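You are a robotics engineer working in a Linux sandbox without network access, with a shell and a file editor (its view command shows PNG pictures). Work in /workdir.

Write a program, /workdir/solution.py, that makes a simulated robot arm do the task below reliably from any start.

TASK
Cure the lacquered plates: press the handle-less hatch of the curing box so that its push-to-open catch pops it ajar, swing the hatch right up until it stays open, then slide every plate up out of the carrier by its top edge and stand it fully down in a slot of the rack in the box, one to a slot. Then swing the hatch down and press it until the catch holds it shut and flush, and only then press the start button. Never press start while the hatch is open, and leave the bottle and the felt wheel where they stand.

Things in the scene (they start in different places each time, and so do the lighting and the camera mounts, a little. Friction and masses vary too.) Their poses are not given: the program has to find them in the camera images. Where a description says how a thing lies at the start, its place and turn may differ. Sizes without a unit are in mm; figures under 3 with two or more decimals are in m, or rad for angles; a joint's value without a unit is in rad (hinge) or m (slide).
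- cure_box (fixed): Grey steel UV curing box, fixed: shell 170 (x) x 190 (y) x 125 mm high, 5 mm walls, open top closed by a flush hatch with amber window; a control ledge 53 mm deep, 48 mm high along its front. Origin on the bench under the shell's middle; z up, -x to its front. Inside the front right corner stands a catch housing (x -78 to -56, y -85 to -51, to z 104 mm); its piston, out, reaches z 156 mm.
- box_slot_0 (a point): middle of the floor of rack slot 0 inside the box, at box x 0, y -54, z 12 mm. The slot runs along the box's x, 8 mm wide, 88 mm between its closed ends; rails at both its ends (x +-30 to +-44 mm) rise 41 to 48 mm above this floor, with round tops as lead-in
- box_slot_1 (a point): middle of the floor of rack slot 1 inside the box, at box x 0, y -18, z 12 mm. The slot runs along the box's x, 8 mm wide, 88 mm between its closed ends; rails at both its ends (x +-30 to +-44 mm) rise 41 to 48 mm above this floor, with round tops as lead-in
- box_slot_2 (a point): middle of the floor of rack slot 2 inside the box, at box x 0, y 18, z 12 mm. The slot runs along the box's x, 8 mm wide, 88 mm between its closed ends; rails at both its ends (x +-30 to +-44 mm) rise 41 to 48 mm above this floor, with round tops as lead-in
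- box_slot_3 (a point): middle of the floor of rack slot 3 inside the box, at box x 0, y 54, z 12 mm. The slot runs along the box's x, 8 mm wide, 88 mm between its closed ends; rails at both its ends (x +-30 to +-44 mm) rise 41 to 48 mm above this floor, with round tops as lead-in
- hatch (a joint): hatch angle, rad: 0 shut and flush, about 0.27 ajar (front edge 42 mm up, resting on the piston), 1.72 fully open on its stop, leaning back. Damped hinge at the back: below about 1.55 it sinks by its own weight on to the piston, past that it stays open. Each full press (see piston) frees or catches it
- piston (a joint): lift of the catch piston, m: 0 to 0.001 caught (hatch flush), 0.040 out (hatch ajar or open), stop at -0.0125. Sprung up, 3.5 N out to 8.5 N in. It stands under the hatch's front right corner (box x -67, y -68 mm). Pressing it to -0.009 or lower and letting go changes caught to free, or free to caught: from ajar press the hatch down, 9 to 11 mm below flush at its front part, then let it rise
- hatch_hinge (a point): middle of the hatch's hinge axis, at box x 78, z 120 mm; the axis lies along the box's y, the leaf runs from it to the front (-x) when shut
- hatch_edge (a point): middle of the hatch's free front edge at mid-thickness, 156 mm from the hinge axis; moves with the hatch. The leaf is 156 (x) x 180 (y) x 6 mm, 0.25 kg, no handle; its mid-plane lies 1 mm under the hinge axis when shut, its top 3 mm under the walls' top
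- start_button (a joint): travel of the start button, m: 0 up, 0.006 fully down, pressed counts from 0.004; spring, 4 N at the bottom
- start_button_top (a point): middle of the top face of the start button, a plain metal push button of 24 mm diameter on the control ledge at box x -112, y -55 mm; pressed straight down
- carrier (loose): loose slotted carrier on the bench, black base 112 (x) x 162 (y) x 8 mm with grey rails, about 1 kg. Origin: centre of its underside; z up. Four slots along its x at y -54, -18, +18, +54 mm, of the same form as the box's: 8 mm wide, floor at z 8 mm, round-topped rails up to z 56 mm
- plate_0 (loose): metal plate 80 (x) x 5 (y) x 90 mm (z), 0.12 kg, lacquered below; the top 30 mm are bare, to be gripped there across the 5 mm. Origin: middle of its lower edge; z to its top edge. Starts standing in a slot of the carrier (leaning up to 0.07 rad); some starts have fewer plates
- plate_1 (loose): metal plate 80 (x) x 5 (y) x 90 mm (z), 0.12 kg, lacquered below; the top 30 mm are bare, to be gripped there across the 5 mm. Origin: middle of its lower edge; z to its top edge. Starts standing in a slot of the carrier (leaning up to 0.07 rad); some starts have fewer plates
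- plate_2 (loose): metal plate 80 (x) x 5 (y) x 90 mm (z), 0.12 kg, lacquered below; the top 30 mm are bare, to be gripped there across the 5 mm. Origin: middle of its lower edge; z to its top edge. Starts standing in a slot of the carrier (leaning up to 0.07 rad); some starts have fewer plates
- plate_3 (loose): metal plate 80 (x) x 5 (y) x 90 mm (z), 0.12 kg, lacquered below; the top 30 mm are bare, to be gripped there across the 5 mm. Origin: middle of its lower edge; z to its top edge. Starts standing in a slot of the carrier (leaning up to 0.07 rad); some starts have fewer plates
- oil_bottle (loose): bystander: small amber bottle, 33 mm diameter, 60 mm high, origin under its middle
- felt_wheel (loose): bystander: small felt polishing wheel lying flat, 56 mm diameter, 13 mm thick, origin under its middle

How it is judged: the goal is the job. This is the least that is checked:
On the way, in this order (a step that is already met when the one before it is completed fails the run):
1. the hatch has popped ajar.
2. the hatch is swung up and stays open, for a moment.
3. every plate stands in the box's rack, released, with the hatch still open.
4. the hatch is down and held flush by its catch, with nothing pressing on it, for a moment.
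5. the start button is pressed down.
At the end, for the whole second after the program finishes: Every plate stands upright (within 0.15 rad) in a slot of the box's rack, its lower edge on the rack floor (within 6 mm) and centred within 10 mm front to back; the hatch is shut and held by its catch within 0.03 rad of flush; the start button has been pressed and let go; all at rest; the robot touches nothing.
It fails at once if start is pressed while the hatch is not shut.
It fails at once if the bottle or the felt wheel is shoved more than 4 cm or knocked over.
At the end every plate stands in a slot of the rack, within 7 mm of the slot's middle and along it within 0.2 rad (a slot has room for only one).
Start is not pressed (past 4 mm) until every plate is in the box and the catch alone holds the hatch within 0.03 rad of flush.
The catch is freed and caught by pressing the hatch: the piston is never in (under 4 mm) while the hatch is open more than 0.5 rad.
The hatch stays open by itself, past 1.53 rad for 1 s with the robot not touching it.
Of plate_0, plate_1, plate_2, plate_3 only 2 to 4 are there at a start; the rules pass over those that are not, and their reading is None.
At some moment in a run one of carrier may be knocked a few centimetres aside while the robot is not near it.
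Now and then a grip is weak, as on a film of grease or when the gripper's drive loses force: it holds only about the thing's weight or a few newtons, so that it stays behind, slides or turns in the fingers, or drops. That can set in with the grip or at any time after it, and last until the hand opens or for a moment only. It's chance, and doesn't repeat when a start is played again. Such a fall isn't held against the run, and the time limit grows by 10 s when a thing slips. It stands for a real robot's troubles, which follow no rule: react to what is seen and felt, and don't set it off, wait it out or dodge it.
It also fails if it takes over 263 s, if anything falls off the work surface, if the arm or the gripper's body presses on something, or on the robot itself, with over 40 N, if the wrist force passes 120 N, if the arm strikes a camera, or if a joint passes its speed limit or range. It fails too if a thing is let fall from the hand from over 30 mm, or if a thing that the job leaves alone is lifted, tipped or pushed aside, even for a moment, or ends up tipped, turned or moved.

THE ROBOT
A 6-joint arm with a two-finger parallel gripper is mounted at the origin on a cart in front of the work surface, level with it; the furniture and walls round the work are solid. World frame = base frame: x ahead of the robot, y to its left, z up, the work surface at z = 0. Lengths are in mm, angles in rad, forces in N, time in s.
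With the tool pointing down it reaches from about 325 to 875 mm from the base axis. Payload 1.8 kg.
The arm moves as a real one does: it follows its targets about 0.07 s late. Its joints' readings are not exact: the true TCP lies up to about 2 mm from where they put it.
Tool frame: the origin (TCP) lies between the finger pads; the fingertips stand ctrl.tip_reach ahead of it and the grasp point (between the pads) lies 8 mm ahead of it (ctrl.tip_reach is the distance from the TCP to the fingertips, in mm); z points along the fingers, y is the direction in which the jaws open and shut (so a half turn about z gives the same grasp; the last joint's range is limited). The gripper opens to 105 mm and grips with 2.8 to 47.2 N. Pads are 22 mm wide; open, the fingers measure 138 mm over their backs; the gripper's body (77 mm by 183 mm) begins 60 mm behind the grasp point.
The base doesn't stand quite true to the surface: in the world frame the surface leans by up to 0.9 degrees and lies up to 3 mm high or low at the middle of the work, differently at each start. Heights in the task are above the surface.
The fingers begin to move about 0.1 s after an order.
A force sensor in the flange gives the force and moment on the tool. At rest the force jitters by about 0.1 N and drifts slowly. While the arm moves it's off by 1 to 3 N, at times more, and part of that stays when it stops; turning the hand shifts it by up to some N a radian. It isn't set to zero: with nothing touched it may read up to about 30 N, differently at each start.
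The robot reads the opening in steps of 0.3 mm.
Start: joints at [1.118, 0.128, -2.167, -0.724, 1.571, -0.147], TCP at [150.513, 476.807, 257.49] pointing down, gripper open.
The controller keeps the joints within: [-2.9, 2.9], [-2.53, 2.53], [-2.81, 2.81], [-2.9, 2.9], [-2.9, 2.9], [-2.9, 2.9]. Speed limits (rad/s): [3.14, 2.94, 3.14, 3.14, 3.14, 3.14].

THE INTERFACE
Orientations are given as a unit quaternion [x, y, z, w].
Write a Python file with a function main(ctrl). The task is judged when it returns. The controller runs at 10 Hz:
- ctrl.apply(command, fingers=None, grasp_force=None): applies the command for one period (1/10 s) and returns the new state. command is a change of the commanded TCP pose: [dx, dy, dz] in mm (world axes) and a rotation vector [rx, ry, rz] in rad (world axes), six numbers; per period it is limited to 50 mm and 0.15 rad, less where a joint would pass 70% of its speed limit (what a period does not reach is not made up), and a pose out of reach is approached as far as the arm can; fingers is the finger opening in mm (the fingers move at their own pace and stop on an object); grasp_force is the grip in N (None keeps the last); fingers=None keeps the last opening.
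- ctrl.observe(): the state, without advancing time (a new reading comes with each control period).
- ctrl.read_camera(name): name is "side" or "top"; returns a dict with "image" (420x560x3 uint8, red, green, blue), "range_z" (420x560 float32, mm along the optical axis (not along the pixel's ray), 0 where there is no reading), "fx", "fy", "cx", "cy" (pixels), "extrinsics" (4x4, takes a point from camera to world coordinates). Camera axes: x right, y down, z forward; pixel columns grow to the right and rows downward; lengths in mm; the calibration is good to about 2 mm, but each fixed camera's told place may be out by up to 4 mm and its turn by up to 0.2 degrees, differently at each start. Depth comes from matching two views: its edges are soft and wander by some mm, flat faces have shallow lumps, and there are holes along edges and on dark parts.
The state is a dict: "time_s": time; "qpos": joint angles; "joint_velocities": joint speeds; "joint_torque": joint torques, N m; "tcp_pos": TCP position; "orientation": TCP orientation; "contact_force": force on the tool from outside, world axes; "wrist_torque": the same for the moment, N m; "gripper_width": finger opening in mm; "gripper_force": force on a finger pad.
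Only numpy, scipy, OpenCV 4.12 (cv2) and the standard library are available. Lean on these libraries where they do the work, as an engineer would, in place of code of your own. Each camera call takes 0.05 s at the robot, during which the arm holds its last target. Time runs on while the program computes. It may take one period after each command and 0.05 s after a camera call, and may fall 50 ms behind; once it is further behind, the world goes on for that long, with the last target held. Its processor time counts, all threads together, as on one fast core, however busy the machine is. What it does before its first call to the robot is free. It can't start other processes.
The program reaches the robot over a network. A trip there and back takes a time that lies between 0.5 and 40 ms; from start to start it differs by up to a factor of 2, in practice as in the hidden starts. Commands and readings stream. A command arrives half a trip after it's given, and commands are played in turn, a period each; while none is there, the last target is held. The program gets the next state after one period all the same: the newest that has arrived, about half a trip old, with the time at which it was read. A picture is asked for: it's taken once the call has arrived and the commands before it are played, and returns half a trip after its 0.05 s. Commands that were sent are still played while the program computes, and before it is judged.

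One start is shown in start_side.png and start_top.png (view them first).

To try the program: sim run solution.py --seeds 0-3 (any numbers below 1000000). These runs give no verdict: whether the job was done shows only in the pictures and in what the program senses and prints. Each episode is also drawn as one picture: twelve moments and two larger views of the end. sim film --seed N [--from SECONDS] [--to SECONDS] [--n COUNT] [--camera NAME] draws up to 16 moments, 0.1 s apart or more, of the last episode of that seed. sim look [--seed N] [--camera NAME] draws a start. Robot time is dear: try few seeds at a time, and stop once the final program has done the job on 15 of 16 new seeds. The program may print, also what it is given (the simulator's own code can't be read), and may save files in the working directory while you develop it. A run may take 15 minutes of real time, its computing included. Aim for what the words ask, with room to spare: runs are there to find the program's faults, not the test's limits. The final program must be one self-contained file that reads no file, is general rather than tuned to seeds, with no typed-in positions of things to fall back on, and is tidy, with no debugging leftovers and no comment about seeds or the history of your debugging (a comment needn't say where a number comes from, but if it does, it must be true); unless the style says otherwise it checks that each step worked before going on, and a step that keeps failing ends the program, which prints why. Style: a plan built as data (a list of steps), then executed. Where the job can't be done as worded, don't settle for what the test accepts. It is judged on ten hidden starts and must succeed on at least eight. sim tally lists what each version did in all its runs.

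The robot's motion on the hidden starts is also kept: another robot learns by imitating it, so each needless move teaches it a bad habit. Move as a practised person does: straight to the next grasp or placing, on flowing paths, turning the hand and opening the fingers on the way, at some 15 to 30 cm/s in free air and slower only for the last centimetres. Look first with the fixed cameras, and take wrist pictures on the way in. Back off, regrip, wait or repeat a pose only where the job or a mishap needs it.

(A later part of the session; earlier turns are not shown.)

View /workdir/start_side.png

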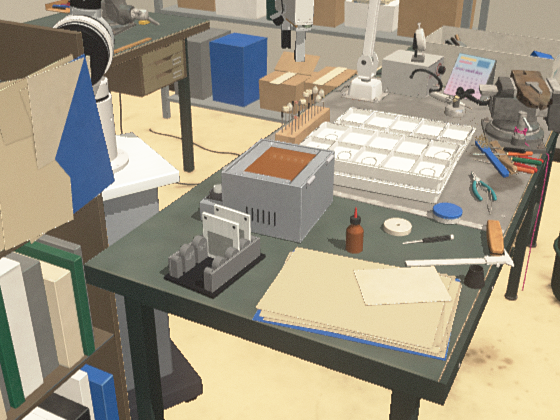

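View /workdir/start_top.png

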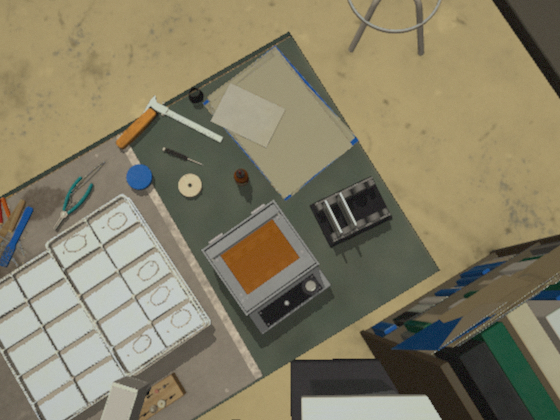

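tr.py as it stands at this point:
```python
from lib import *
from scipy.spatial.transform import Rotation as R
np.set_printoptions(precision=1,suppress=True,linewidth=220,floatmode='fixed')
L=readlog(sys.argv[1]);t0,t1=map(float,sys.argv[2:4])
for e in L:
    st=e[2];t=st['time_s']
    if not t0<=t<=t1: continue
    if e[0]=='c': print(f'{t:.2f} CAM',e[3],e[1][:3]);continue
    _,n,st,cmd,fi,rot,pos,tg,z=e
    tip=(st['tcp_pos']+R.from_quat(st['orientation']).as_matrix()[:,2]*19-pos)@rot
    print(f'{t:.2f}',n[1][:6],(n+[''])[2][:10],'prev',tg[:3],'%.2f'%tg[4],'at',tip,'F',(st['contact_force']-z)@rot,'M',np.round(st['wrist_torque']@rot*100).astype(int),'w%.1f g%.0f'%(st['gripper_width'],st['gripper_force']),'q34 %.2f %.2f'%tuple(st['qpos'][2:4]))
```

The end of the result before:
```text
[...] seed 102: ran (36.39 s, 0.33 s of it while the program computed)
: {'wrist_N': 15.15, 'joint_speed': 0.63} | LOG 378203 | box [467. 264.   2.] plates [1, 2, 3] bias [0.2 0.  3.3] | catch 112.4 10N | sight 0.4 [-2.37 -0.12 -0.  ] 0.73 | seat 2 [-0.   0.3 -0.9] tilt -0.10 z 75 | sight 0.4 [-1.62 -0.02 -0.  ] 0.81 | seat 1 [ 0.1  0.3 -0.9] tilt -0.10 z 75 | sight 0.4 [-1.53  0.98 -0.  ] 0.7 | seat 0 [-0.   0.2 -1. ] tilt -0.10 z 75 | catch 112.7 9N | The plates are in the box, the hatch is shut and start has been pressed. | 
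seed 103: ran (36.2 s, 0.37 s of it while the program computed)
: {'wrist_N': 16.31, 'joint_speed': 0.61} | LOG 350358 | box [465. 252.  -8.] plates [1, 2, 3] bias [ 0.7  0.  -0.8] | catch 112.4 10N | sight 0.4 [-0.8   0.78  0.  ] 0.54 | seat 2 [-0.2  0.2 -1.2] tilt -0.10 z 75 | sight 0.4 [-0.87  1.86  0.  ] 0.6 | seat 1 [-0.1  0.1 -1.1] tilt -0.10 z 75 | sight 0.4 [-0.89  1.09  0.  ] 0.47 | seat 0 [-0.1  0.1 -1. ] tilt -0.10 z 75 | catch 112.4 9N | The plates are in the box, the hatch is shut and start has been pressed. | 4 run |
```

```bash
cd /workdir && cat tr.py; python3 tr.py 334353 0 17 | head -190; sim film --seed 101 --from 2.5 --to 16 --n 16 --camera side
```

```text
from lib import *
from scipy.spatial.transform import Rotation as R
np.set_printoptions(precision=1,suppress=True,linewidth=220,floatmode='fixed')
L=readlog(sys.argv[1]);t0,t1=map(float,sys.argv[2:4])
for e in L:
    st=e[2];t=st['time_s']
    if not t0<=t<=t1: continue
    if e[0]=='c': print(f'{t:.2f} CAM',e[3],e[1][:3]);continue
    _,n,st,cmd,fi,rot,pos,tg,z=e
    tip=(st['tcp_pos']+R.from_quat(st['orientation']).as_matrix()[:,2]*19-pos)@rot
    print(f'{t:.2f}',n[1][:6],(n+[''])[2][:10],'prev',tg[:3],'%.2f'%tg[4],'at',tip,'F',(st['contact_force']-z)@rot,'M',np.round(st['wrist_torque']@rot*100).astype(int),'w%.1f g%.0f'%(st['gripper_width'],st['gripper_force']),'q34 %.2f %.2f'%tuple(st['qpos'][2:4]))
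0.06 CAM top ['survey', 'g', 'execute']
0.12 CAM side ['survey', 'g', 'execute']
0.35 move press_hatc prev [-172.4  338.9  243.5] 0.00 at [-172.3  338.9  243.6] F [-0.0 -0.1  0.2] M [ 12   9 -40] w105.5 g0 q34 -2.17 -0.72
0.45 move press_hatc prev [-171.3  335.5  243.1] 0.00 at [-171.1  335.9  243.4] F [-1.0  1.8 -0.5] M [ 17  10 -36] w96.3 g0 q34 -2.17 -0.72
0.55 move press_hatc prev [-168.1  325.7  241.7] 0.00 at [-167.4  324.4  241.8] F [-1.3  1.3  0.5] M [ 17  10 -38] w78.4 g0 q34 -2.19 -0.73
0.65 move press_hatc prev [-162.7  309.2  239.3] 0.00 at [-161.5  306.3  239.5] F [-0.1  0.4 -0.5] M [ 17  10 -38] w59.4 g0 q34 -2.21 -0.75
0.75 move press_hatc prev [-155.4  286.6  236.0] 0.00 at [-154.0  283.5  236.5] F [ 0.2 -0.1 -1.2] M [ 15   9 -40] w40.5 g0 q34 -2.24 -0.76
0.85 move press_hatc prev [-147.7  262.7  232.6] 0.00 at [-145.9  259.3  233.4] F [ 1.3  1.2 -1.3] M [ 13  11 -41] w21.5 g0 q34 -2.26 -0.78
0.95 move press_hatc prev [-139.9  238.8  229.2] 0.00 at [-138.0  235.3  230.0] F [ 1.5 -0.6  1.2] M [ 14  12 -40] w4.2 g0 q34 -2.28 -0.79
1.05 move press_hatc prev [-132.2  215.0  225.7] 0.00 at [-130.2  211.4  226.6] F [ 0.1  0.4 -0.5] M [ 15  12 -40] w0.6 g0 q34 -2.30 -0.81
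1.15 move press_hatc prev [-124.4  191.1  222.3] 0.00 at [-122.3  187.5  223.9] F [0.6 0.4 1.3] M [ 16  11 -41] w0.6 g0 q34 -2.31 -0.82
1.25 move press_hatc prev [-116.7  167.2  218.9] 0.00 at [-114.2  163.7  222.8] F [ 0.6 -0.6 -0.2] M [ 17  15 -40] w0.6 g0 q34 -2.32 -0.84
1.35 move press_hatc prev [-109.0  143.3  215.5] 0.00 at [-106.0  139.8  221.0] F [ 1.9 -0.3  0.1] M [ 18  15 -41] w0.6 g0 q34 -2.32 -0.85
1.45 move press_hatc prev [-101.2  119.4  212.0] 0.00 at [-98.2 115.9 217.6] F [ 1.7 -0.5  0.5] M [ 18  13 -39] w0.6 g0 q34 -2.32 -0.87
1.55 move press_hatc prev [-93.5  95.6 208.6] 0.00 at [-91.6  91.9 213.0] F [ 1.9 -1.5  1.1] M [ 19  14 -41] w0.6 g0 q34 -2.32 -0.88
1.65 move press_hatc prev [-85.7  71.7 205.2] 0.00 at [-86.8  68.2 206.9] F [ 2.2 -0.8  0.8] M [ 20  17 -39] w0.6 g0 q34 -2.32 -0.89
1.75 move press_hatc prev [-78.0  47.8 201.7] 0.00 at [-80.2  44.6 202.4] F [ 2.8 -1.0  0.2] M [ 21  15 -40] w0.6 g0 q34 -2.32 -0.90
1.85 move press_hatc prev [-70.3  24.0 197.8] 0.00 at [-71.7  21.3 198.5] F [ 3.6 -1.5  1.4] M [ 21  15 -41] w0.6 g0 q34 -2.30 -0.92
1.95 move press_hatc prev [-63.2   2.2 187.7] 0.00 at [-64.2   0.7 188.7] F [ 3.3 -1.9  1.9] M [ 17  16 -38] w0.6 g0 q34 -2.30 -0.97
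2.05 move press_hatc prev [-58.5 -12.4 170.0] 0.00 at [-56.9 -13.1 172.9] F [ 2.6 -2.1  0.0] M [ 17  12 -40] w0.6 g0 q34 -2.30 -1.03
2.15 move press_hatc prev [-56.5 -18.5 150.7] 0.00 at [-54.2 -18.8 153.8] F [ 2.7 -1.8 -0.9] M [ 18  11 -39] w0.6 g0 q34 -2.31 -1.10
2.25 move press_hatc prev [-56.0 -19.9 137.7] 0.00 at [-55.1 -19.5 139.5] F [ 2.4 -1.5 -0.3] M [ 23  14 -40] w0.6 g0 q34 -2.31 -1.14
2.35 creep_ press_hatc prev [-56.0 -20.0 132.0] 0.00 at [-55.0 -19.5 134.4] F [ 0.7 -0.2  0.6] M [ 22  13 -39] w0.6 g0 q34 -2.32 -1.16
2.45 creep_ press_hatc prev [-56.0 -20.0 130.6] 0.00 at [-54.4 -19.8 134.0] F [ 0.5 -0.3  0.9] M [ 23  13 -40] w0.6 g0 q34 -2.32 -1.17
2.55 creep_ press_hatc prev [-56.0 -20.0 129.2] 0.00 at [-54.2 -19.9 133.1] F [ 1.0 -0.6  1.0] M [ 23  13 -41] w0.6 g0 q34 -2.32 -1.17
2.65 creep_ press_hatc prev [-56.0 -20.0 127.8] 0.00 at [-54.7 -19.8 130.5] F [ 0.3 -0.6  0.9] M [ 22  13 -39] w0.6 g0 q34 -2.32 -1.18
2.75 creep_ press_hatc prev [-56.0 -20.0 126.4] 0.00 at [-55.2 -19.7 127.9] F [ 0.9 -0.3  1.0] M [ 22  14 -39] w0.6 g0 q34 -2.32 -1.19
2.85 creep_ press_hatc prev [-56.0 -20.0 125.0] 0.00 at [-55.4 -19.7 125.9] F [ 0.7 -0.4  0.9] M [ 22  13 -40] w0.6 g0 q34 -2.32 -1.19
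2.95 creep_ press_hatc prev [-56.0 -20.0 123.6] 0.00 at [-55.4 -19.6 124.3] F [ 0.6 -0.3  1.1] M [ 23  12 -39] w0.6 g0 q34 -2.33 -1.20
3.05 creep_ press_hatc prev [-56.0 -20.0 122.2] 0.00 at [-55.5 -19.6 122.9] F [ 0.5 -0.3  0.9] M [ 22  12 -39] w0.6 g0 q34 -2.33 -1.20
3.15 creep_ press_hatc prev [-56.0 -20.0 120.8] 0.00 at [-55.5 -19.6 121.4] F [ 1.0 -0.3  0.5] M [ 22  14 -40] w0.6 g0 q34 -2.33 -1.21
3.25 creep_ press_hatc prev [-56.0 -20.0 119.4] 0.00 at [-55.5 -19.6 120.0] F [ 0.6 -0.5  1.0] M [ 22  14 -39] w0.6 g0 q34 -2.33 -1.21
3.35 creep_ press_hatc prev [-56.0 -20.0 118.0] 0.00 at [-55.5 -19.6 118.6] F [ 1.0 -0.7  1.0] M [ 23  14 -40] w0.6 g0 q34 -2.33 -1.22
3.45 creep_ press_hatc prev [-56.0 -20.0 116.6] 0.00 at [-55.4 -19.6 117.3] F [-4.4 -0.0  8.1] M [ 40 120 -34] w0.6 g4 q34 -2.33 -1.22
3.55 creep_ work_catch prev [-56.0 -20.0 118.9] 0.00 at [-55.5 -19.6 119.7] F [-5.7 -0.2  9.2] M [ 39 133 -32] w0.6 g4 q34 -2.33 -1.23
3.65 creep_ work_catch prev [-56.0 -20.0 117.1] 0.00 at [-55.4 -19.6 118.1] F [-6.1 -0.1  9.6] M [ 34 141 -32] w0.6 g4 q34 -2.33 -1.24
3.75 creep_ work_catch prev [-56.0 -20.0 115.3] 0.00 at [-55.4 -19.6 116.3] F [-5.7  0.0  9.8] M [ 30 137 -33] w0.6 g4 q34 -2.33 -1.24
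3.85 creep_ work_catch prev [-56.0 -20.0 113.5] 0.00 at [-55.3 -19.6 114.5] F [-6.1 -0.3 10.4] M [ 27 136 -37] w0.6 g5 q34 -2.33 -1.25
3.95 creep_ work_catch prev [-56.0 -20.0 111.7] 0.00 at [-55.2 -19.6 113.0] F [-5.2 -0.5  9.7] M [ 24 114 -37] w0.6 g5 q34 -2.33 -1.26
4.05 creep_ work_catch prev [-56.0 -20.0 111.2] 0.00 at [-55.2 -19.5 112.4] F [-5.3 -0.3  9.6] M [ 24 118 -36] w0.6 g5 q34 -2.33 -1.26
4.15 hold work_catch prev [-56.0 -20.0 111.0] 0.00 at [-55.2 -19.6 112.4] F [-5.2 -0.3  9.5] M [ 24 120 -36] w0.6 g4 q34 -2.33 -1.26
4.21 CAM top ['look', 'find_hand', 'execute']
4.31 move release_ha prev [-56.1 -19.8 111.0] 0.00 at [-55.3 -19.4 112.4] F [-5.2 -0.3  9.5] M [ 23 119 -37] w0.6 g4 q34 -2.33 -1.26
4.41 move release_ha prev [-56.1 -19.8 114.7] 0.00 at [-55.7 -19.3 113.8] F [ 6.6 -2.0  6.4] M [ -6 -96 -43] w0.6 g3 q34 -2.33 -1.25
4.51 move release_ha prev [-56.1 -19.8 121.6] 0.00 at [-56.9 -19.1 119.3] F [4.4 0.4 4.2] M [ 20 -55 -42] w0.6 g2 q34 -2.33 -1.23
4.61 move release_ha prev [-56.3 -19.8 126.9] 0.01 at [-56.1 -19.4 127.1] F [0.1 0.9 2.9] M [ 54  46 -38] w0.6 g1 q34 -2.33 -1.22
4.71 move release_ha prev [-57.1 -19.8 134.4] 0.03 at [-57.2 -19.8 135.5] F [ 2.1 -0.7  0.7] M [ 27  -6 -40] w0.6 g1 q34 -2.35 -1.23
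4.81 move release_ha prev [-58.4 -19.9 146.6] 0.06 at [-59.6 -19.8 148.2] F [ 1.1 -0.6 -0.8] M [ 25  21 -37] w0.6 g0 q34 -2.37 -1.25
4.91 move release_ha prev [-60.1 -19.9 162.8] 0.10 at [-60.9 -20.1 164.9] F [ 2.0 -0.3  0.9] M [ 28  24 -36] w0.6 g0 q34 -2.40 -1.29
5.01 move release_ha prev [-62.3 -20.0 175.9] 0.15 at [-62.0 -20.4 179.6] F [ 1.2 -0.5  1.9] M [ 30  23 -36] w0.6 g0 q34 -2.43 -1.36
5.11 move release_ha prev [-66.3 -20.0 178.1] 0.20 at [-64.9 -20.7 186.1] F [ 2.0 -0.6  2.7] M [ 31  27 -32] w0.6 g0 q34 -2.48 -1.48
5.21 move release_ha prev [-71.4 -20.0 176.0] 0.25 at [-70.0 -20.7 184.5] F [ 1.3 -0.1  1.9] M [ 34  32 -31] w0.6 g0 q34 -2.54 -1.64
5.31 move release_ha prev [-76.4 -20.0 173.8] 0.31 at [-75.5 -20.7 180.6] F [ 2.2 -0.4  1.9] M [ 34  37 -29] w0.6 g0 q34 -2.59 -1.81
5.41 move release_ha prev [-81.5 -20.0 171.6] 0.37 at [-80.6 -20.7 177.8] F [ 2.3 -1.3  2.1] M [ 36  41 -27] w0.6 g0 q34 -2.63 -1.98
5.51 move release_ha prev [-86.2 -20.0 169.6] 0.42 at [-85.6 -20.7 174.0] F [ 1.0 -0.6  1.3] M [ 36  45 -25] w0.6 g0 q34 -2.67 -2.15
5.61 move release_ha prev [-89.6 -20.0 168.1] 0.46 at [-89.3 -20.7 169.8] F [ 1.0 -0.5  2.6] M [ 38  47 -25] w0.6 g0 q34 -2.69 -2.27
5.71 move release_ha prev [-91.5 -20.0 163.7] 0.48 at [-91.0 -20.8 164.4] F [2.1 0.5 3.0] M [ 37  46 -23] w0.6 g0 q34 -2.70 -2.36
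5.78 CAM side ['look', 'release_hatch', 'execute']
5.88 move press_hatc prev [-91.7 -20.0 157.2] 0.48 at [-92.3 -20.3 156.7] F [ 1.5 -0.1  3.1] M [ 36  44 -24] w0.6 g0 q34 -2.70 -2.39
5.97 move press_hatc prev [-90.7 -20.0 158.3] 0.47 at [-94.0 -20.4 154.5] F [0.1 0.2 2.2] M [ 36  48 -25] w0.6 g0 q34 -2.70 -2.33
6.08 move press_hatc prev [-88.5 -20.0 160.4] 0.44 at [-92.3 -22.7 156.0] F [0.4 0.4 2.3] M [ 34  42 -26] w0.6 g0 q34 -2.68 -2.20
6.17 move press_hatc prev [-85.0 -20.0 163.7] 0.39 at [-88.5 -23.4 160.5] F [1.0 0.0 2.4] M [ 35  40 -30] w0.6 g0 q34 -2.65 -2.03
6.28 move press_hatc prev [-80.9 -20.0 167.8] 0.33 at [-83.5 -23.7 167.2] F [1.8 1.6 1.8] M [ 36  35 -30] w0.6 g0 q34 -2.61 -1.84
6.38 move press_hatc prev [-76.7 -20.0 171.9] 0.28 at [-78.8 -23.8 173.2] F [1.3 0.2 1.9] M [ 33  33 -31] w0.6 g0 q34 -2.56 -1.66
6.47 move press_hatc prev [-72.5 -20.0 176.0] 0.22 at [-74.6 -23.8 177.2] F [ 1.1 -0.5  0.8] M [ 32  28 -34] w0.6 g0 q34 -2.51 -1.49
6.58 move press_hatc prev [-68.3 -20.0 180.1] 0.16 at [-70.5 -23.8 180.7] F [ 0.4 -0.2  0.8] M [ 28  25 -35] w0.6 g0 q34 -2.45 -1.33
6.67 move press_hatc prev [-64.1 -20.0 184.0] 0.11 at [-65.9 -24.0 184.1] F [ 0.7 -0.4  1.6] M [ 28  21 -37] w0.6 g0 q34 -2.39 -1.19
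6.78 move press_hatc prev [-60.1 -20.0 181.6] 0.06 at [-61.1 -24.3 183.3] F [1.4 0.0 1.8] M [ 27  15 -38] w0.6 g0 q34 -2.34 -1.11
6.88 move press_hatc prev [-57.6 -20.0 170.1] 0.02 at [-57.9 -24.4 173.8] F [ 0.9 -0.2  3.6] M [ 23   9 -38] w0.6 g0 q34 -2.32 -1.09
6.97 move press_hatc prev [-56.3 -20.0 151.5] 0.00 at [-58.1 -24.2 153.8] F [-4.8 -0.2  9.2] M [ 33 138 -35] w0.6 g4 q34 -2.32 -1.12
7.08 move press_hatc prev [-56.0 -20.0 137.9] 0.00 at [-56.2 -24.5 140.1] F [-5.2  0.0  8.8] M [ 43 147 -36] w0.6 g4 q34 -2.32 -1.16
7.17 creep_ press_hatc prev [-56.0 -20.0 132.0] 0.00 at [-56.1 -24.6 134.1] F [ 0.2 -0.0 -1.3] M [ 31 124 -35] w0.6 g3 q34 -2.32 -1.17
7.28 creep_ press_hatc prev [-56.0 -20.0 130.6] 0.00 at [-55.6 -24.7 133.9] F [ 1.8  0.9 -2.9] M [ 45  95 -36] w0.6 g2 q34 -2.32 -1.18
7.38 creep_ press_hatc prev [-56.0 -20.0 129.2] 0.00 at [-54.9 -24.8 134.1] F [ 0.7  1.4 -1.9] M [ 49 113 -34] w0.6 g3 q34 -2.32 -1.19
7.47 creep_ press_hatc prev [-56.0 -20.0 127.8] 0.00 at [-54.9 -24.8 132.9] F [ 0.4  0.6 -1.9] M [ 41 126 -32] w0.6 g3 q34 -2.33 -1.19
7.58 creep_ press_hatc prev [-56.0 -20.0 126.4] 0.00 at [-55.0 -24.8 131.3] F [-0.1  0.2 -0.9] M [ 29 132 -34] w0.6 g3 q34 -2.33 -1.20
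7.67 creep_ press_hatc prev [-56.0 -20.0 125.0] 0.00 at [-55.0 -24.8 129.9] F [ 0.1 -0.4 -0.9] M [ 24 137 -32] w0.6 g3 q34 -2.33 -1.20
7.78 creep_ press_hatc prev [-56.0 -20.0 123.6] 0.00 at [-55.0 -24.8 128.5] F [-0.4 -0.8 -0.5] M [ 19 141 -32] w0.6 g3 q34 -2.33 -1.21
7.88 creep_ press_hatc prev [-56.0 -20.0 122.2] 0.00 at [-55.0 -24.8 127.1] F [-0.4 -0.9 -0.3] M [ 17 146 -31] w0.6 g4 q34 -2.33 -1.21
7.97 creep_ press_hatc prev [-56.0 -20.0 120.8] 0.00 at [-55.0 -24.8 125.7] F [-0.9 -1.0 -0.6] M [ 13 151 -30] w0.6 g4 q34 -2.33 -1.22
8.07 creep_ press_hatc prev [-56.0 -20.0 119.4] 0.00 at [-55.1 -24.8 124.3] F [-1.1 -0.4 -0.2] M [ 28 155 -31] w0.6 g4 q34 -2.33 -1.22
8.18 creep_ press_hatc prev [-56.0 -20.0 118.0] 0.00 at [-55.2 -24.8 122.8] F [-1.4 -1.2  0.1] M [ 20 162 -30] w0.6 g4 q34 -2.33 -1.23
8.28 creep_ press_hatc prev [-56.0 -20.0 116.6] 0.00 at [-55.2 -24.8 121.3] F [-1.7 -1.4 -0.0] M [ 14 170 -30] w0.6 g4 q34 -2.33 -1.23
8.38 creep_ press_hatc prev [-56.0 -20.0 115.2] 0.00 at [-55.2 -24.8 119.9] F [-1.8 -1.1  0.5] M [ 25 176 -28] w0.6 g4 q34 -2.33 -1.24
8.47 creep_ press_hatc prev [-56.0 -20.0 113.8] 0.00 at [-55.2 -24.8 118.6] F [-3.0 -0.7  1.4] M [ 23 183 -30] w0.6 g5 q34 -2.33 -1.25
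8.57 creep_ press_hatc prev [-56.0 -20.0 112.4] 0.00 at [-55.2 -24.8 117.2] F [-2.4 -0.7  0.9] M [ 19 171 -31] w0.6 g4 q34 -2.33 -1.25
8.68 creep_ press_hatc prev [-56.0 -20.0 111.0] 0.00 at [-55.2 -24.8 115.7] F [-2.7 -1.0  0.4] M [ 17 166 -34] w0.6 g4 q34 -2.33 -1.26
8.78 creep_ press_hatc prev [-56.0 -20.0 109.6] 0.00 at [-55.1 -24.7 114.4] F [-3.2 -0.3  1.2] M [ 24 178 -33] w0.6 g5 q34 -2.34 -1.26
8.88 creep_ press_hatc prev [-56.0 -20.0 108.2] 0.00 at [-55.0 -24.8 113.1] F [-2.5 -0.4  1.3] M [ 23 168 -34] w0.6 g5 q34 -2.34 -1.27
8.97 creep_ press_hatc prev [-56.0 -20.0 106.8] 0.00 at [-55.0 -24.7 111.8] F [-2.7 -0.6  2.0] M [ 24 173 -35] w0.6 g5 q34 -2.34 -1.27
9.07 creep_ press_hatc prev [-56.0 -20.0 105.4] 0.00 at [-54.9 -24.7 110.4] F [-2.5 -0.4  2.1] M [ 24 169 -35] w0.6 g5 q34 -2.34 -1.28
9.18 creep_ press_hatc prev [-56.0 -20.0 104.0] 0.00 at [-54.7 -24.8 109.4] F [-11.6   1.0  14.8] M [ 55 337 -31] w0.6 g12 q34 -2.34 -1.28
9.28 hold work_catch prev [-56.0 -20.0 103.0] 0.00 at [-54.7 -24.8 109.1] F [-16.4   1.7  20.7] M [ 66 414 -31] w0.6 g15 q34 -2.34 -1.29
9.38 move release_ha prev [-56.0 -20.0 103.0] 0.00 at [-54.7 -24.8 109.1] F [-15.6   1.7  19.5] M [ 62 399 -30] w0.6 g15 q34 -2.34 -1.29
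9.47 move release_ha prev [-56.0 -20.0 106.8] 0.00 at [-55.3 -24.6 110.3] F [11.0 -2.5 -1.6] M [-12 -93 -45] w0.6 g3 q34 -2.34 -1.28
9.57 move release_ha prev [-56.0 -20.0 113.8] 0.00 at [-56.5 -24.4 115.5] F [ 6.9 -0.8 -4.5] M [ 19  -9 -41] w0.6 g2 q34 -2.34 -1.26
9.68 move release_ha prev [-56.2 -20.0 119.4] 0.01 at [-55.7 -24.7 123.0] F [ 7.0 -0.5 -7.5] M [ 21  11 -38] w0.6 g0 q34 -2.34 -1.25
9.78 move release_ha prev [-57.1 -20.0 128.2] 0.03 at [-57.8 -23.2 130.5] F [ 6.3 -1.1 -8.4] M [ 25  19 -39] w0.6 g0 q34 -2.35 -1.25
9.88 move release_ha prev [-58.4 -20.0 142.1] 0.06 at [-59.6 -21.3 144.4] F [ 6.2  0.1 -8.1] M [ 27  21 -37] w0.6 g0 q34 -2.37 -1.27
9.97 move release_ha prev [-60.1 -20.0 160.1] 0.10 at [-60.6 -19.1 162.8] F [ 7.0  0.4 -8.3] M [ 29  24 -37] w0.6 g0 q34 -2.40 -1.30
10.07 move release_ha prev [-62.1 -20.0 174.9] 0.14 at [-61.3 -17.2 179.2] F [ 6.3 -0.2 -6.5] M [ 31  23 -37] w0.6 g0 q34 -2.43 -1.35
10.18 move release_ha prev [-65.8 -20.0 178.4] 0.19 at [-63.9 -16.9 186.6] F [ 6.1 -1.2 -6.9] M [ 33  28 -33] w0.6 g0 q34 -2.48 -1.46
10.28 move release_ha prev [-70.9 -20.0 176.2] 0.25 at [-68.8 -16.9 185.5] F [ 7.5 -0.2 -7.2] M [ 32  34 -30] w0.6 g0 q34 -2.53 -1.62
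10.38 move release_ha prev [-76.0 -20.0 174.0] 0.31 at [-74.5 -16.9 181.3] F [ 6.7 -0.2 -6.9] M [ 34  37 -29] w0.6 g0 q34 -2.58 -1.79
10.47 move release_ha prev [-81.1 -20.0 171.8] 0.36 at [-79.6 -16.9 178.4] F [ 6.5 -0.3 -6.4] M [ 35  40 -28] w0.6 g0 q34 -2.63 -1.97
10.57 move release_ha prev [-86.0 -20.0 169.7] 0.42 at [-84.8 -17.0 174.5] F [ 6.6 -0.6 -7.0] M [ 36  46 -24] w0.6 g0 q34 -2.67 -2.14
10.68 move release_ha prev [-89.5 -20.0 168.2] 0.46 at [-88.6 -17.0 170.2] F [ 6.3 -0.4 -7.1] M [ 37  46 -25] w0.6 g0 q34 -2.69 -2.27
10.78 move release_ha prev [-91.4 -20.0 163.8] 0.48 at [-90.3 -17.1 164.7] F [ 6.5 -0.7 -6.3] M [ 37  47 -25] w0.6 g0 q34 -2.70 -2.35
10.84 CAM side ['look', 'release_hatch', 'execute']
10.94 move press_hatc prev [-91.7 -20.0 157.2] 0.48 at [-91.6 -16.9 157.0] F [ 6.4  0.1 -5.8] M [ 37  44 -25] w0.6 g0 q34 -2.70 -2.39
11.04 move press_hatc prev [-90.7 -20.0 158.3] 0.47 at [-93.4 -17.0 154.7] F [ 6.0  0.1 -7.1] M [ 36  48 -24] w0.6 g0 q34 -2.70 -2.32
11.14 move press_hatc prev [-88.5 -20.0 160.4] 0.44 at [-91.9 -19.7 156.2] F [ 6.0 -0.4 -6.9] M [ 32  44 -27] w0.6 g0 q34 -2.68 -2.20
11.24 move press_hatc prev [-85.0 -20.0 163.7] 0.39 at [-88.0 -20.9 160.7] F [ 5.4 -1.0 -7.0] M [ 35  41 -29] w0.6 g0 q34 -2.65 -2.03
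11.34 move press_hatc prev [-80.9 -20.0 167.8] 0.33 at [-83.1 -21.2 167.5] F [ 5.0 -0.6 -6.3] M [ 34  35 -30] w0.6 g0 q34 -2.61 -1.84
11.44 move press_hatc prev [-76.7 -20.0 171.9] 0.28 at [-78.4 -21.3 173.5] F [ 5.8  0.1 -5.8] M [ 33  32 -34] w0.6 g0 q34 -2.56 -1.66
11.54 move press_hatc prev [-72.5 -20.0 176.0] 0.22 at [-74.2 -21.4 177.6] F [ 5.6 -0.1 -7.2] M [ 32  29 -36] w0.6 g0 q34 -2.50 -1.49
11.64 move press_hatc prev [-68.3 -20.0 180.1] 0.16 at [-70.2 -21.4 181.1] F [ 5.3  0.3 -7.2] M [ 28  26 -35] w0.6 g0 q34 -2.45 -1.33
11.74 move press_hatc prev [-64.1 -20.0 184.0] 0.11 at [-65.6 -21.5 184.5] F [ 5.2 -0.6 -6.7] M [ 27  20 -38] w0.6 g0 q34 -2.39 -1.19
11.84 move press_hatc prev [-60.1 -20.0 181.6] 0.06 at [-60.7 -21.7 183.7] F [ 5.6  0.4 -6.5] M [ 25  14 -38] w0.6 g0 q34 -2.34 -1.11
11.94 move press_hatc prev [-57.6 -20.0 170.1] 0.02 at [-57.6 -21.9 174.2] F [ 5.6  0.4 -5.4] M [ 23   8 -37] w0.6 g0 q34 -2.32 -1.09
12.04 move press_hatc prev [-56.3 -20.0 151.5] 0.00 at [-58.1 -21.5 153.7] F [ 6.2 -0.5 -8.1] M [ 24  14 -39] w0.6 g0 q34 -2.32 -1.12
12.14 move press_hatc prev [-56.0 -20.0 137.9] 0.00 at [-56.2 -21.9 139.7] F [ 6.0  0.2 -8.4] M [ 23  14 -40] w0.6 g0 q34 -2.32 -1.15
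12.24 creep_ press_hatc prev [-56.0 -20.0 132.0] 0.00 at [-55.5 -22.1 133.9] F [-0.3 -1.0  0.0] M [ 22  14 -40] w0.6 g0 q34 -2.32 -1.17
12.34 creep_ press_hatc prev [-56.0 -20.0 130.6] 0.00 at [-55.0 -21.2 133.3] F [ 0.5 -0.8  0.7] M [ 23  13 -40] w0.6 g0 q34 -2.32 -1.18
12.44 creep_ press_hatc prev [-56.0 -20.0 129.2] 0.00 at [-54.5 -20.6 132.8] F [ 0.1 -0.3  0.6] M [ 23  14 -40] w0.6 g0 q34 -2.32 -1.19
12.54 creep_ press_hatc prev [-56.0 -20.0 127.8] 0.00 at [-54.8 -20.1 130.5] F [-0.2 -0.7  0.1] M [ 24  15 -39] w0.6 g0 q34 -2.32 -1.19
12.64 creep_ press_hatc prev [-56.0 -20.0 126.4] 0.00 at [-55.2 -19.8 127.9] F [-0.1 -0.6  0.6] M [ 23  12 -40] w0.6 g0 q34 -2.33 -1.20
12.74 creep_ press_hatc prev [-56.0 -20.0 125.0] 0.00 at [-55.4 -19.7 125.8] F [ 0.2 -0.1  0.9] M [ 22  13 -38] w0.6 g0 q34 -2.33 -1.21
12.84 creep_ press_hatc prev [-56.0 -20.0 123.6] 0.00 at [-55.4 -19.7 124.3] F [ 0.2 -0.2  0.9] M [ 21  12 -37] w0.6 g0 q34 -2.33 -1.21
12.94 creep_ press_hatc prev [-56.0 -20.0 122.2] 0.00 at [-55.5 -19.7 122.8] F [-0.2 -0.4  0.2] M [ 23  14 -40] w0.6 g0 q34 -2.33 -1.22
13.04 creep_ press_hatc prev [-56.0 -20.0 120.8] 0.00 at [-55.4 -19.7 121.5] F [-3.1  0.1  5.0] M [ 35  76 -35] w0.6 g2 q34 -2.33 -1.22
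13.14 creep_ work_catch prev [-56.0 -20.0 119.4] 0.00 at [-55.4 -19.7 120.3] F [-6.4  0.1  8.0] M [ 41 133 -31] w0.6 g4 q34 -2.33 -1.23
13.24 creep_ work_catch prev [-56.0 -20.0 117.6] 0.00 at [-55.4 -19.7 118.7] F [-7.0 -0.3  9.2] M [ 39 138 -33] w0.6 g4 q34 -2.33 -1.24
13.34 creep_ work_catch prev [-56.0 -20.0 115.8] 0.00 at [-55.4 -19.7 116.9] F [-7.0 -0.3  9.2] M [ 29 140 -33] w0.6 g4 q34 -2.33 -1.24
13.44 creep_ work_catch prev [-56.0 -20.0 114.0] 0.00 at [-55.3 -19.7 115.1] F [-7.0 -0.4  9.9] M [ 29 137 -36] w0.6 g5 q34 -2.33 -1.25
13.54 creep_ work_catch prev [-56.0 -20.0 112.2] 0.00 at [-55.3 -19.6 113.3] F [-7.2 -0.8 10.2] M [ 27 136 -36] w0.6 g5 q34 -2.33 -1.26
13.64 creep_ work_catch prev [-56.0 -20.0 110.4] 0.00 at [-55.2 -19.6 111.8] F [-5.6 -0.7  9.8] M [ 21 111 -36] w0.6 g5 q34 -2.33 -1.26
13.74 creep_ work_catch prev [-56.0 -20.0 110.2] 0.00 at [-55.2 -19.6 111.4] F [-6.2 -0.6  9.5] M [ 22 117 -36] w0.6 g5 q34 -2.33 -1.26
13.84 hold work_catch prev [-56.0 -20.0 109.9] 0.00 at [-55.1 -19.7 111.4] F [-6.9 -0.5  9.5] M [ 25 130 -36] w0.6 g5 q34 -2.33 -1.26
13.94 move release_ha prev [-56.0 -20.0 109.9] 0.00 at [-55.1 -19.7 111.4] F [-6.9 -0.2  9.2] M [ 25 131 -37] w0.6 g5 q34 -2.33 -1.26
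14.04 move release_ha prev [-56.0 -20.0 113.7] 0.00 at [-55.5 -19.6 112.8] F [ 4.8 -2.4  5.6] M [ -8 -92 -48] w0.6 g3 q34 -2.33 -1.26
14.14 move release_ha prev [-56.0 -20.0 120.5] 0.00 at [-56.7 -19.4 118.4] F [ 2.8 -1.5  3.4] M [ 19 -50 -44] w0.6 g2 q34 -2.33 -1.24
14.24 move release_ha prev [-56.2 -20.0 125.9] 0.01 at [-56.0 -19.6 126.2] F [-2.1  0.8  2.8] M [ 43  56 -38] w0.6 g1 q34 -2.34 -1.22
14.34 move release_ha prev [-57.0 -20.0 133.6] 0.03 at [-57.2 -18.5 134.7] F [ 1.3 -1.5  0.4] M [ 14  -2 -40] w0.6 g1 q34 -2.35 -1.23
14.44 move release_ha prev [-58.4 -20.0 146.0] 0.06 at [-59.4 -16.2 147.6] F [ 0.6 -0.4  0.1] M [ 28  20 -38] w0.6 g0 q34 -2.37 -1.26
14.54 move release_ha prev [-60.1 -20.0 162.4] 0.10 at [-60.7 -15.4 164.5] F [-0.1 -0.0  1.0] M [ 28  23 -36] w0.6 g0 q34 -2.40 -1.29
14.64 move release_ha prev [-62.3 -20.0 175.8] 0.15 at [-61.7 -15.6 179.4] F [ 0.1 -0.6  2.7] M [ 30  23 -36] w0.6 g0 q34 -2.43 -1.36
14.74 move release_ha prev [-66.2 -20.0 178.2] 0.20 at [-64.6 -15.8 186.1] F [-0.1 -0.2  1.4] M [ 32  28 -33] w0.6 g0 q34 -2.48 -1.48
14.84 move release_ha prev [-71.3 -20.0 176.0] 0.25 at [-69.7 -15.9 184.5] F [ 0.5 -0.1  1.2] M [ 32  33 -30] w0.6 g0 q34 -2.54 -1.63
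14.94 move release_ha prev [-76.4 -20.0 173.8] 0.31 at [-75.2 -15.9 180.5] F [1.9 0.6 1.5] M [ 34  37 -29] w0.6 g0 q34 -2.59 -1.80
15.04 move release_ha prev [-81.4 -20.0 171.7] 0.37 at [-80.3 -16.0 177.7] F [ 1.2 -0.7  1.7] M [ 35  42 -28] w0.6 g0 q34 -2.63 -1.98
15.14 move release_ha prev [-86.2 -20.0 169.6] 0.42 at [-85.4 -16.0 173.9] F [ 0.7 -0.4  1.9] M [ 36  45 -26] w0.6 g0 q34 -2.67 -2.15
15.24 move release_ha prev [-89.6 -20.0 168.2] 0.46 at [-89.0 -16.1 169.8] F [ 0.4 -0.2  1.7] M [ 35  47 -24] w0.6 g0 q34 -2.69 -2.27
15.34 move release_ha prev [-91.4 -20.0 163.7] 0.48 at [-90.7 -16.2 164.4] F [ 0.8 -0.4  2.6] M [ 36  46 -25] w0.6 g0 q34 -2.70 -2.36
15.41 CAM side ['look', 'release_hatch', 'execute']
15.51 move raise_hatc prev [-91.7 -20.0 157.2] 0.48 at [-91.9 -16.1 156.3] F [ 0.1 -0.2  0.7] M [ 36  42 -24] w0.6 g0 q34 -2.70 -2.40
15.61 move raise_hatc prev [-88.8 -20.0 151.6] 0.48 at [-89.1 -16.9 154.1] F [-0.3  0.1  1.1] M [ 37  42 -23] w0.6 g0 q34 -2.69 -2.41
15.71 move raise_hatc prev [-85.1 -20.0 144.5] 0.48 at [-84.5 -18.2 146.1] F [-0.0 -0.6  0.3] M [ 36  41 -24] w0.6 g0 q34 -2.67 -2.43
15.81 move raise_hatc prev [-81.5 -20.0 137.5] 0.48 at [-81.3 -19.1 137.0] F [-0.5  0.3 -1.1] M [ 36  46 -24] w0.6 g0 q34 -2.65 -2.43
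15.91 move raise_hatc prev [-78.1 -20.0 137.0] 0.48 at [-78.5 -20.0 135.7] F [-1.1 -0.3 -0.6] M [ 36  45 -25] w0.6 g0 q34 -2.64 -2.42
16.01 move raise_hatc prev [-75.2 -20.0 145.8] 0.48 at [-76.3 -20.9 142.0] F [-1.9  1.5 -3.7] M [69 84 -5] w0.6 g1 q34 -2.64 -2.36
16.11 move raise_hatc prev [-72.1 -20.0 155.3] 0.48 at [-72.4 -22.3 154.3] F [-1.6  1.3 -1.2] M [63 77 -8] w0.6 g1 q34 -2.63 -2.31
16.21 move raise_hatc prev [-68.6 -20.0 164.9] 0.48 at [-68.4 -23.3 164.9] F [-1.3  0.7 -1.6] M [ 59  74 -11] w0.6 g1 q34 -2.63 -2.24
16.31 move raise_hatc prev [-63.8 -20.0 176.2] 0.48 at [-63.4 -23.5 175.3] F [-1.0  1.5 -1.1] M [ 56  79 -10] w0.6 g1 q34 -2.61 -2.16
16.41 move raise_hatc prev [-57.0 -20.0 189.1] 0.48 at [-56.5 -23.6 187.2] F [-2.1  2.1 -1.2] M [ 62  76 -10] w0.6 g1 q34 -2.59 -2.06
16.51 move raise_hatc prev [-49.6 -20.0 200.3] 0.46 at [-49.1 -23.8 198.2] F [-2.9  1.8  0.4] M [ 62  76 -10] w0.6 g1 q34 -2.55 -1.93
16.61 move raise_hatc prev [-42.9 -20.0 208.1] 0.42 at [-41.8 -24.0 206.9] F [-4.3  0.7  1.3] M [ 50  82 -20] w0.6 g1 q34 -2.51 -1.78
16.71 move raise_hatc prev [-34.8 -20.0 216.3] 0.38 at [-33.3 -24.1 215.9] F [-3.4  0.3 -0.1] M [ 49  72 -22] w0.6 g1 q34 -2.46 -1.63
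16.81 move raise_hatc prev [-25.8 -20.0 224.1] 0.34 at [-23.7 -24.3 224.5] F [-2.8  0.5  0.0] M [ 46  65 -25] w0.6 g1 q34 -2.39 -1.48
16.91 move raise_hatc prev [-16.1 -20.0 231.2] 0.29 at [-13.8 -24.4 231.6] F [-2.5  0.6 -0.7] M [ 40  59 -27] w0.6 g1 q34 -2.33 -1.34
picture: /workdir/pics/part_1_101.png
```

View /workdir/pics/part_1_101.png

```bash
cd /workdir && cat lib.py; ls data old | head -40; ls
```

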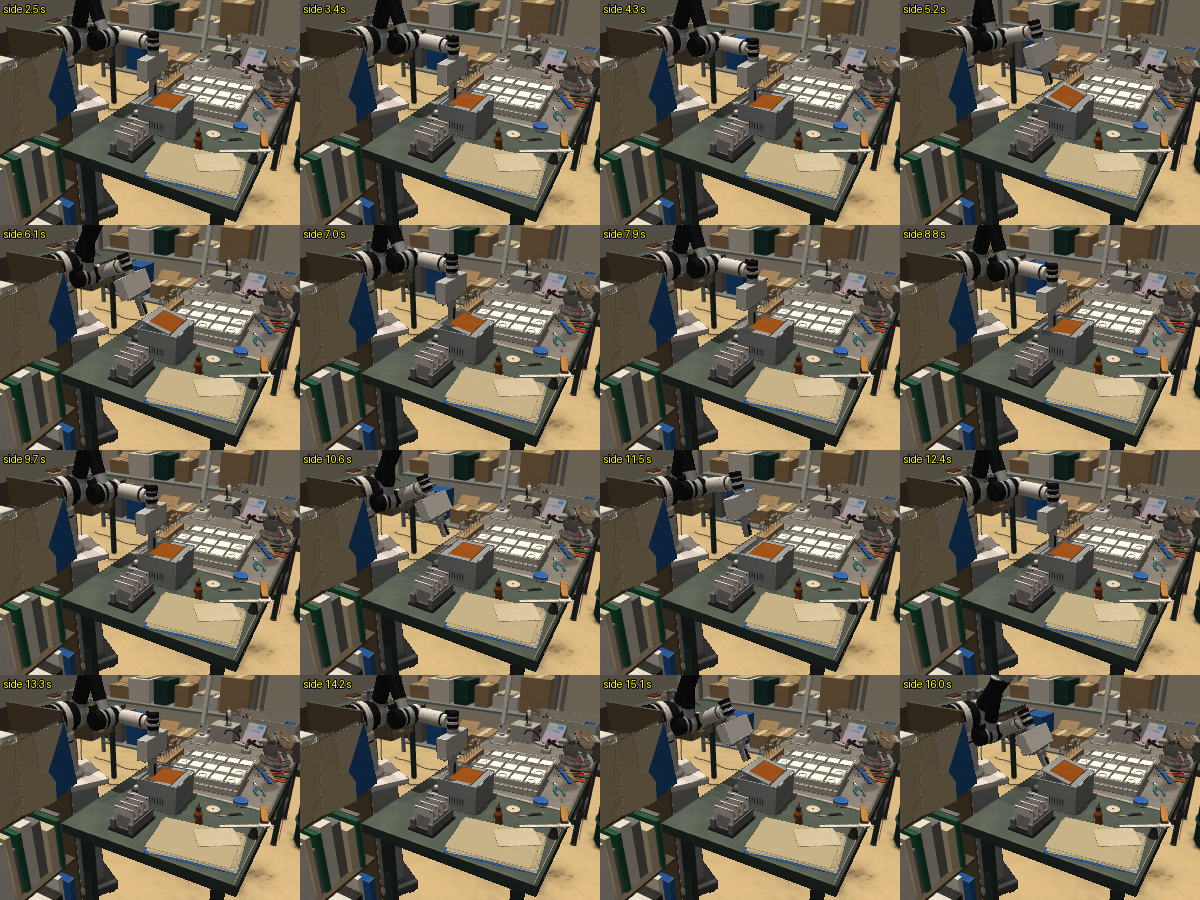

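```text
import pickle,numpy as np,cv2,sys
def cloud(c):
    z=c['range_z'];v,u=np.mgrid[:420,:560]
    p=np.stack([(u-c['cx'])/c['fx']*z,(v-c['cy'])/c['fy']*z,z],-1)
    T=c['extrinsics'];return p@T[:3,:3].T+T[:3,3]
def proj(c,P):
    T=c['extrinsics'];p=(np.asarray(P,float)-T[:3,3])@T[:3,:3]
    return np.stack([p[...,0]/p[...,2]*c['fx']+c['cx'],p[...,1]/p[...,2]*c['fy']+c['cy']],-1)
def ortho(c,o,ex,ey,w,h,s=0.25,img=None):
    a,b=np.meshgrid(np.arange(-w,w,s),np.arange(h,-h,-s))
    uv=proj(c,np.asarray(o)+a[...,None]*np.asarray(ex)+b[...,None]*np.asarray(ey)).astype(np.float32)
    return cv2.remap(np.ascontiguousarray(c['image'][:,:,::-1]) if img is None else img,uv[...,0],uv[...,1],cv2.INTER_CUBIC)
def load(p): return pickle.load(open(p,'rb'))
def readlog(tag):
    out=[];f=open(f'data/run_{tag}.pkl','rb')
    try:
        while 1: out.append(pickle.load(f))
    except Exception: pass
    return out
data:
g0.pkl
g1.pkl
g2.pkl
g3.pkl
g4.pkl
g5.pkl
g6.pkl
g7.pkl
probe.pkl
run_334353.pkl
run_350358.pkl
run_353623.pkl
run_378203.pkl

old:
run_334358.pkl
run_347224.pkl
run_371257.pkl
a.png
b.png
data
dev.py
drop.sh
f.py
fmt.sh
go.sh
grab.py
j.py
kin.py
lib.py
old
pics
probe.py
solution.py
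start_side.png
start_top.png
t.py
tr.py
v.py
v1.py
w.py
wrap.txt
```

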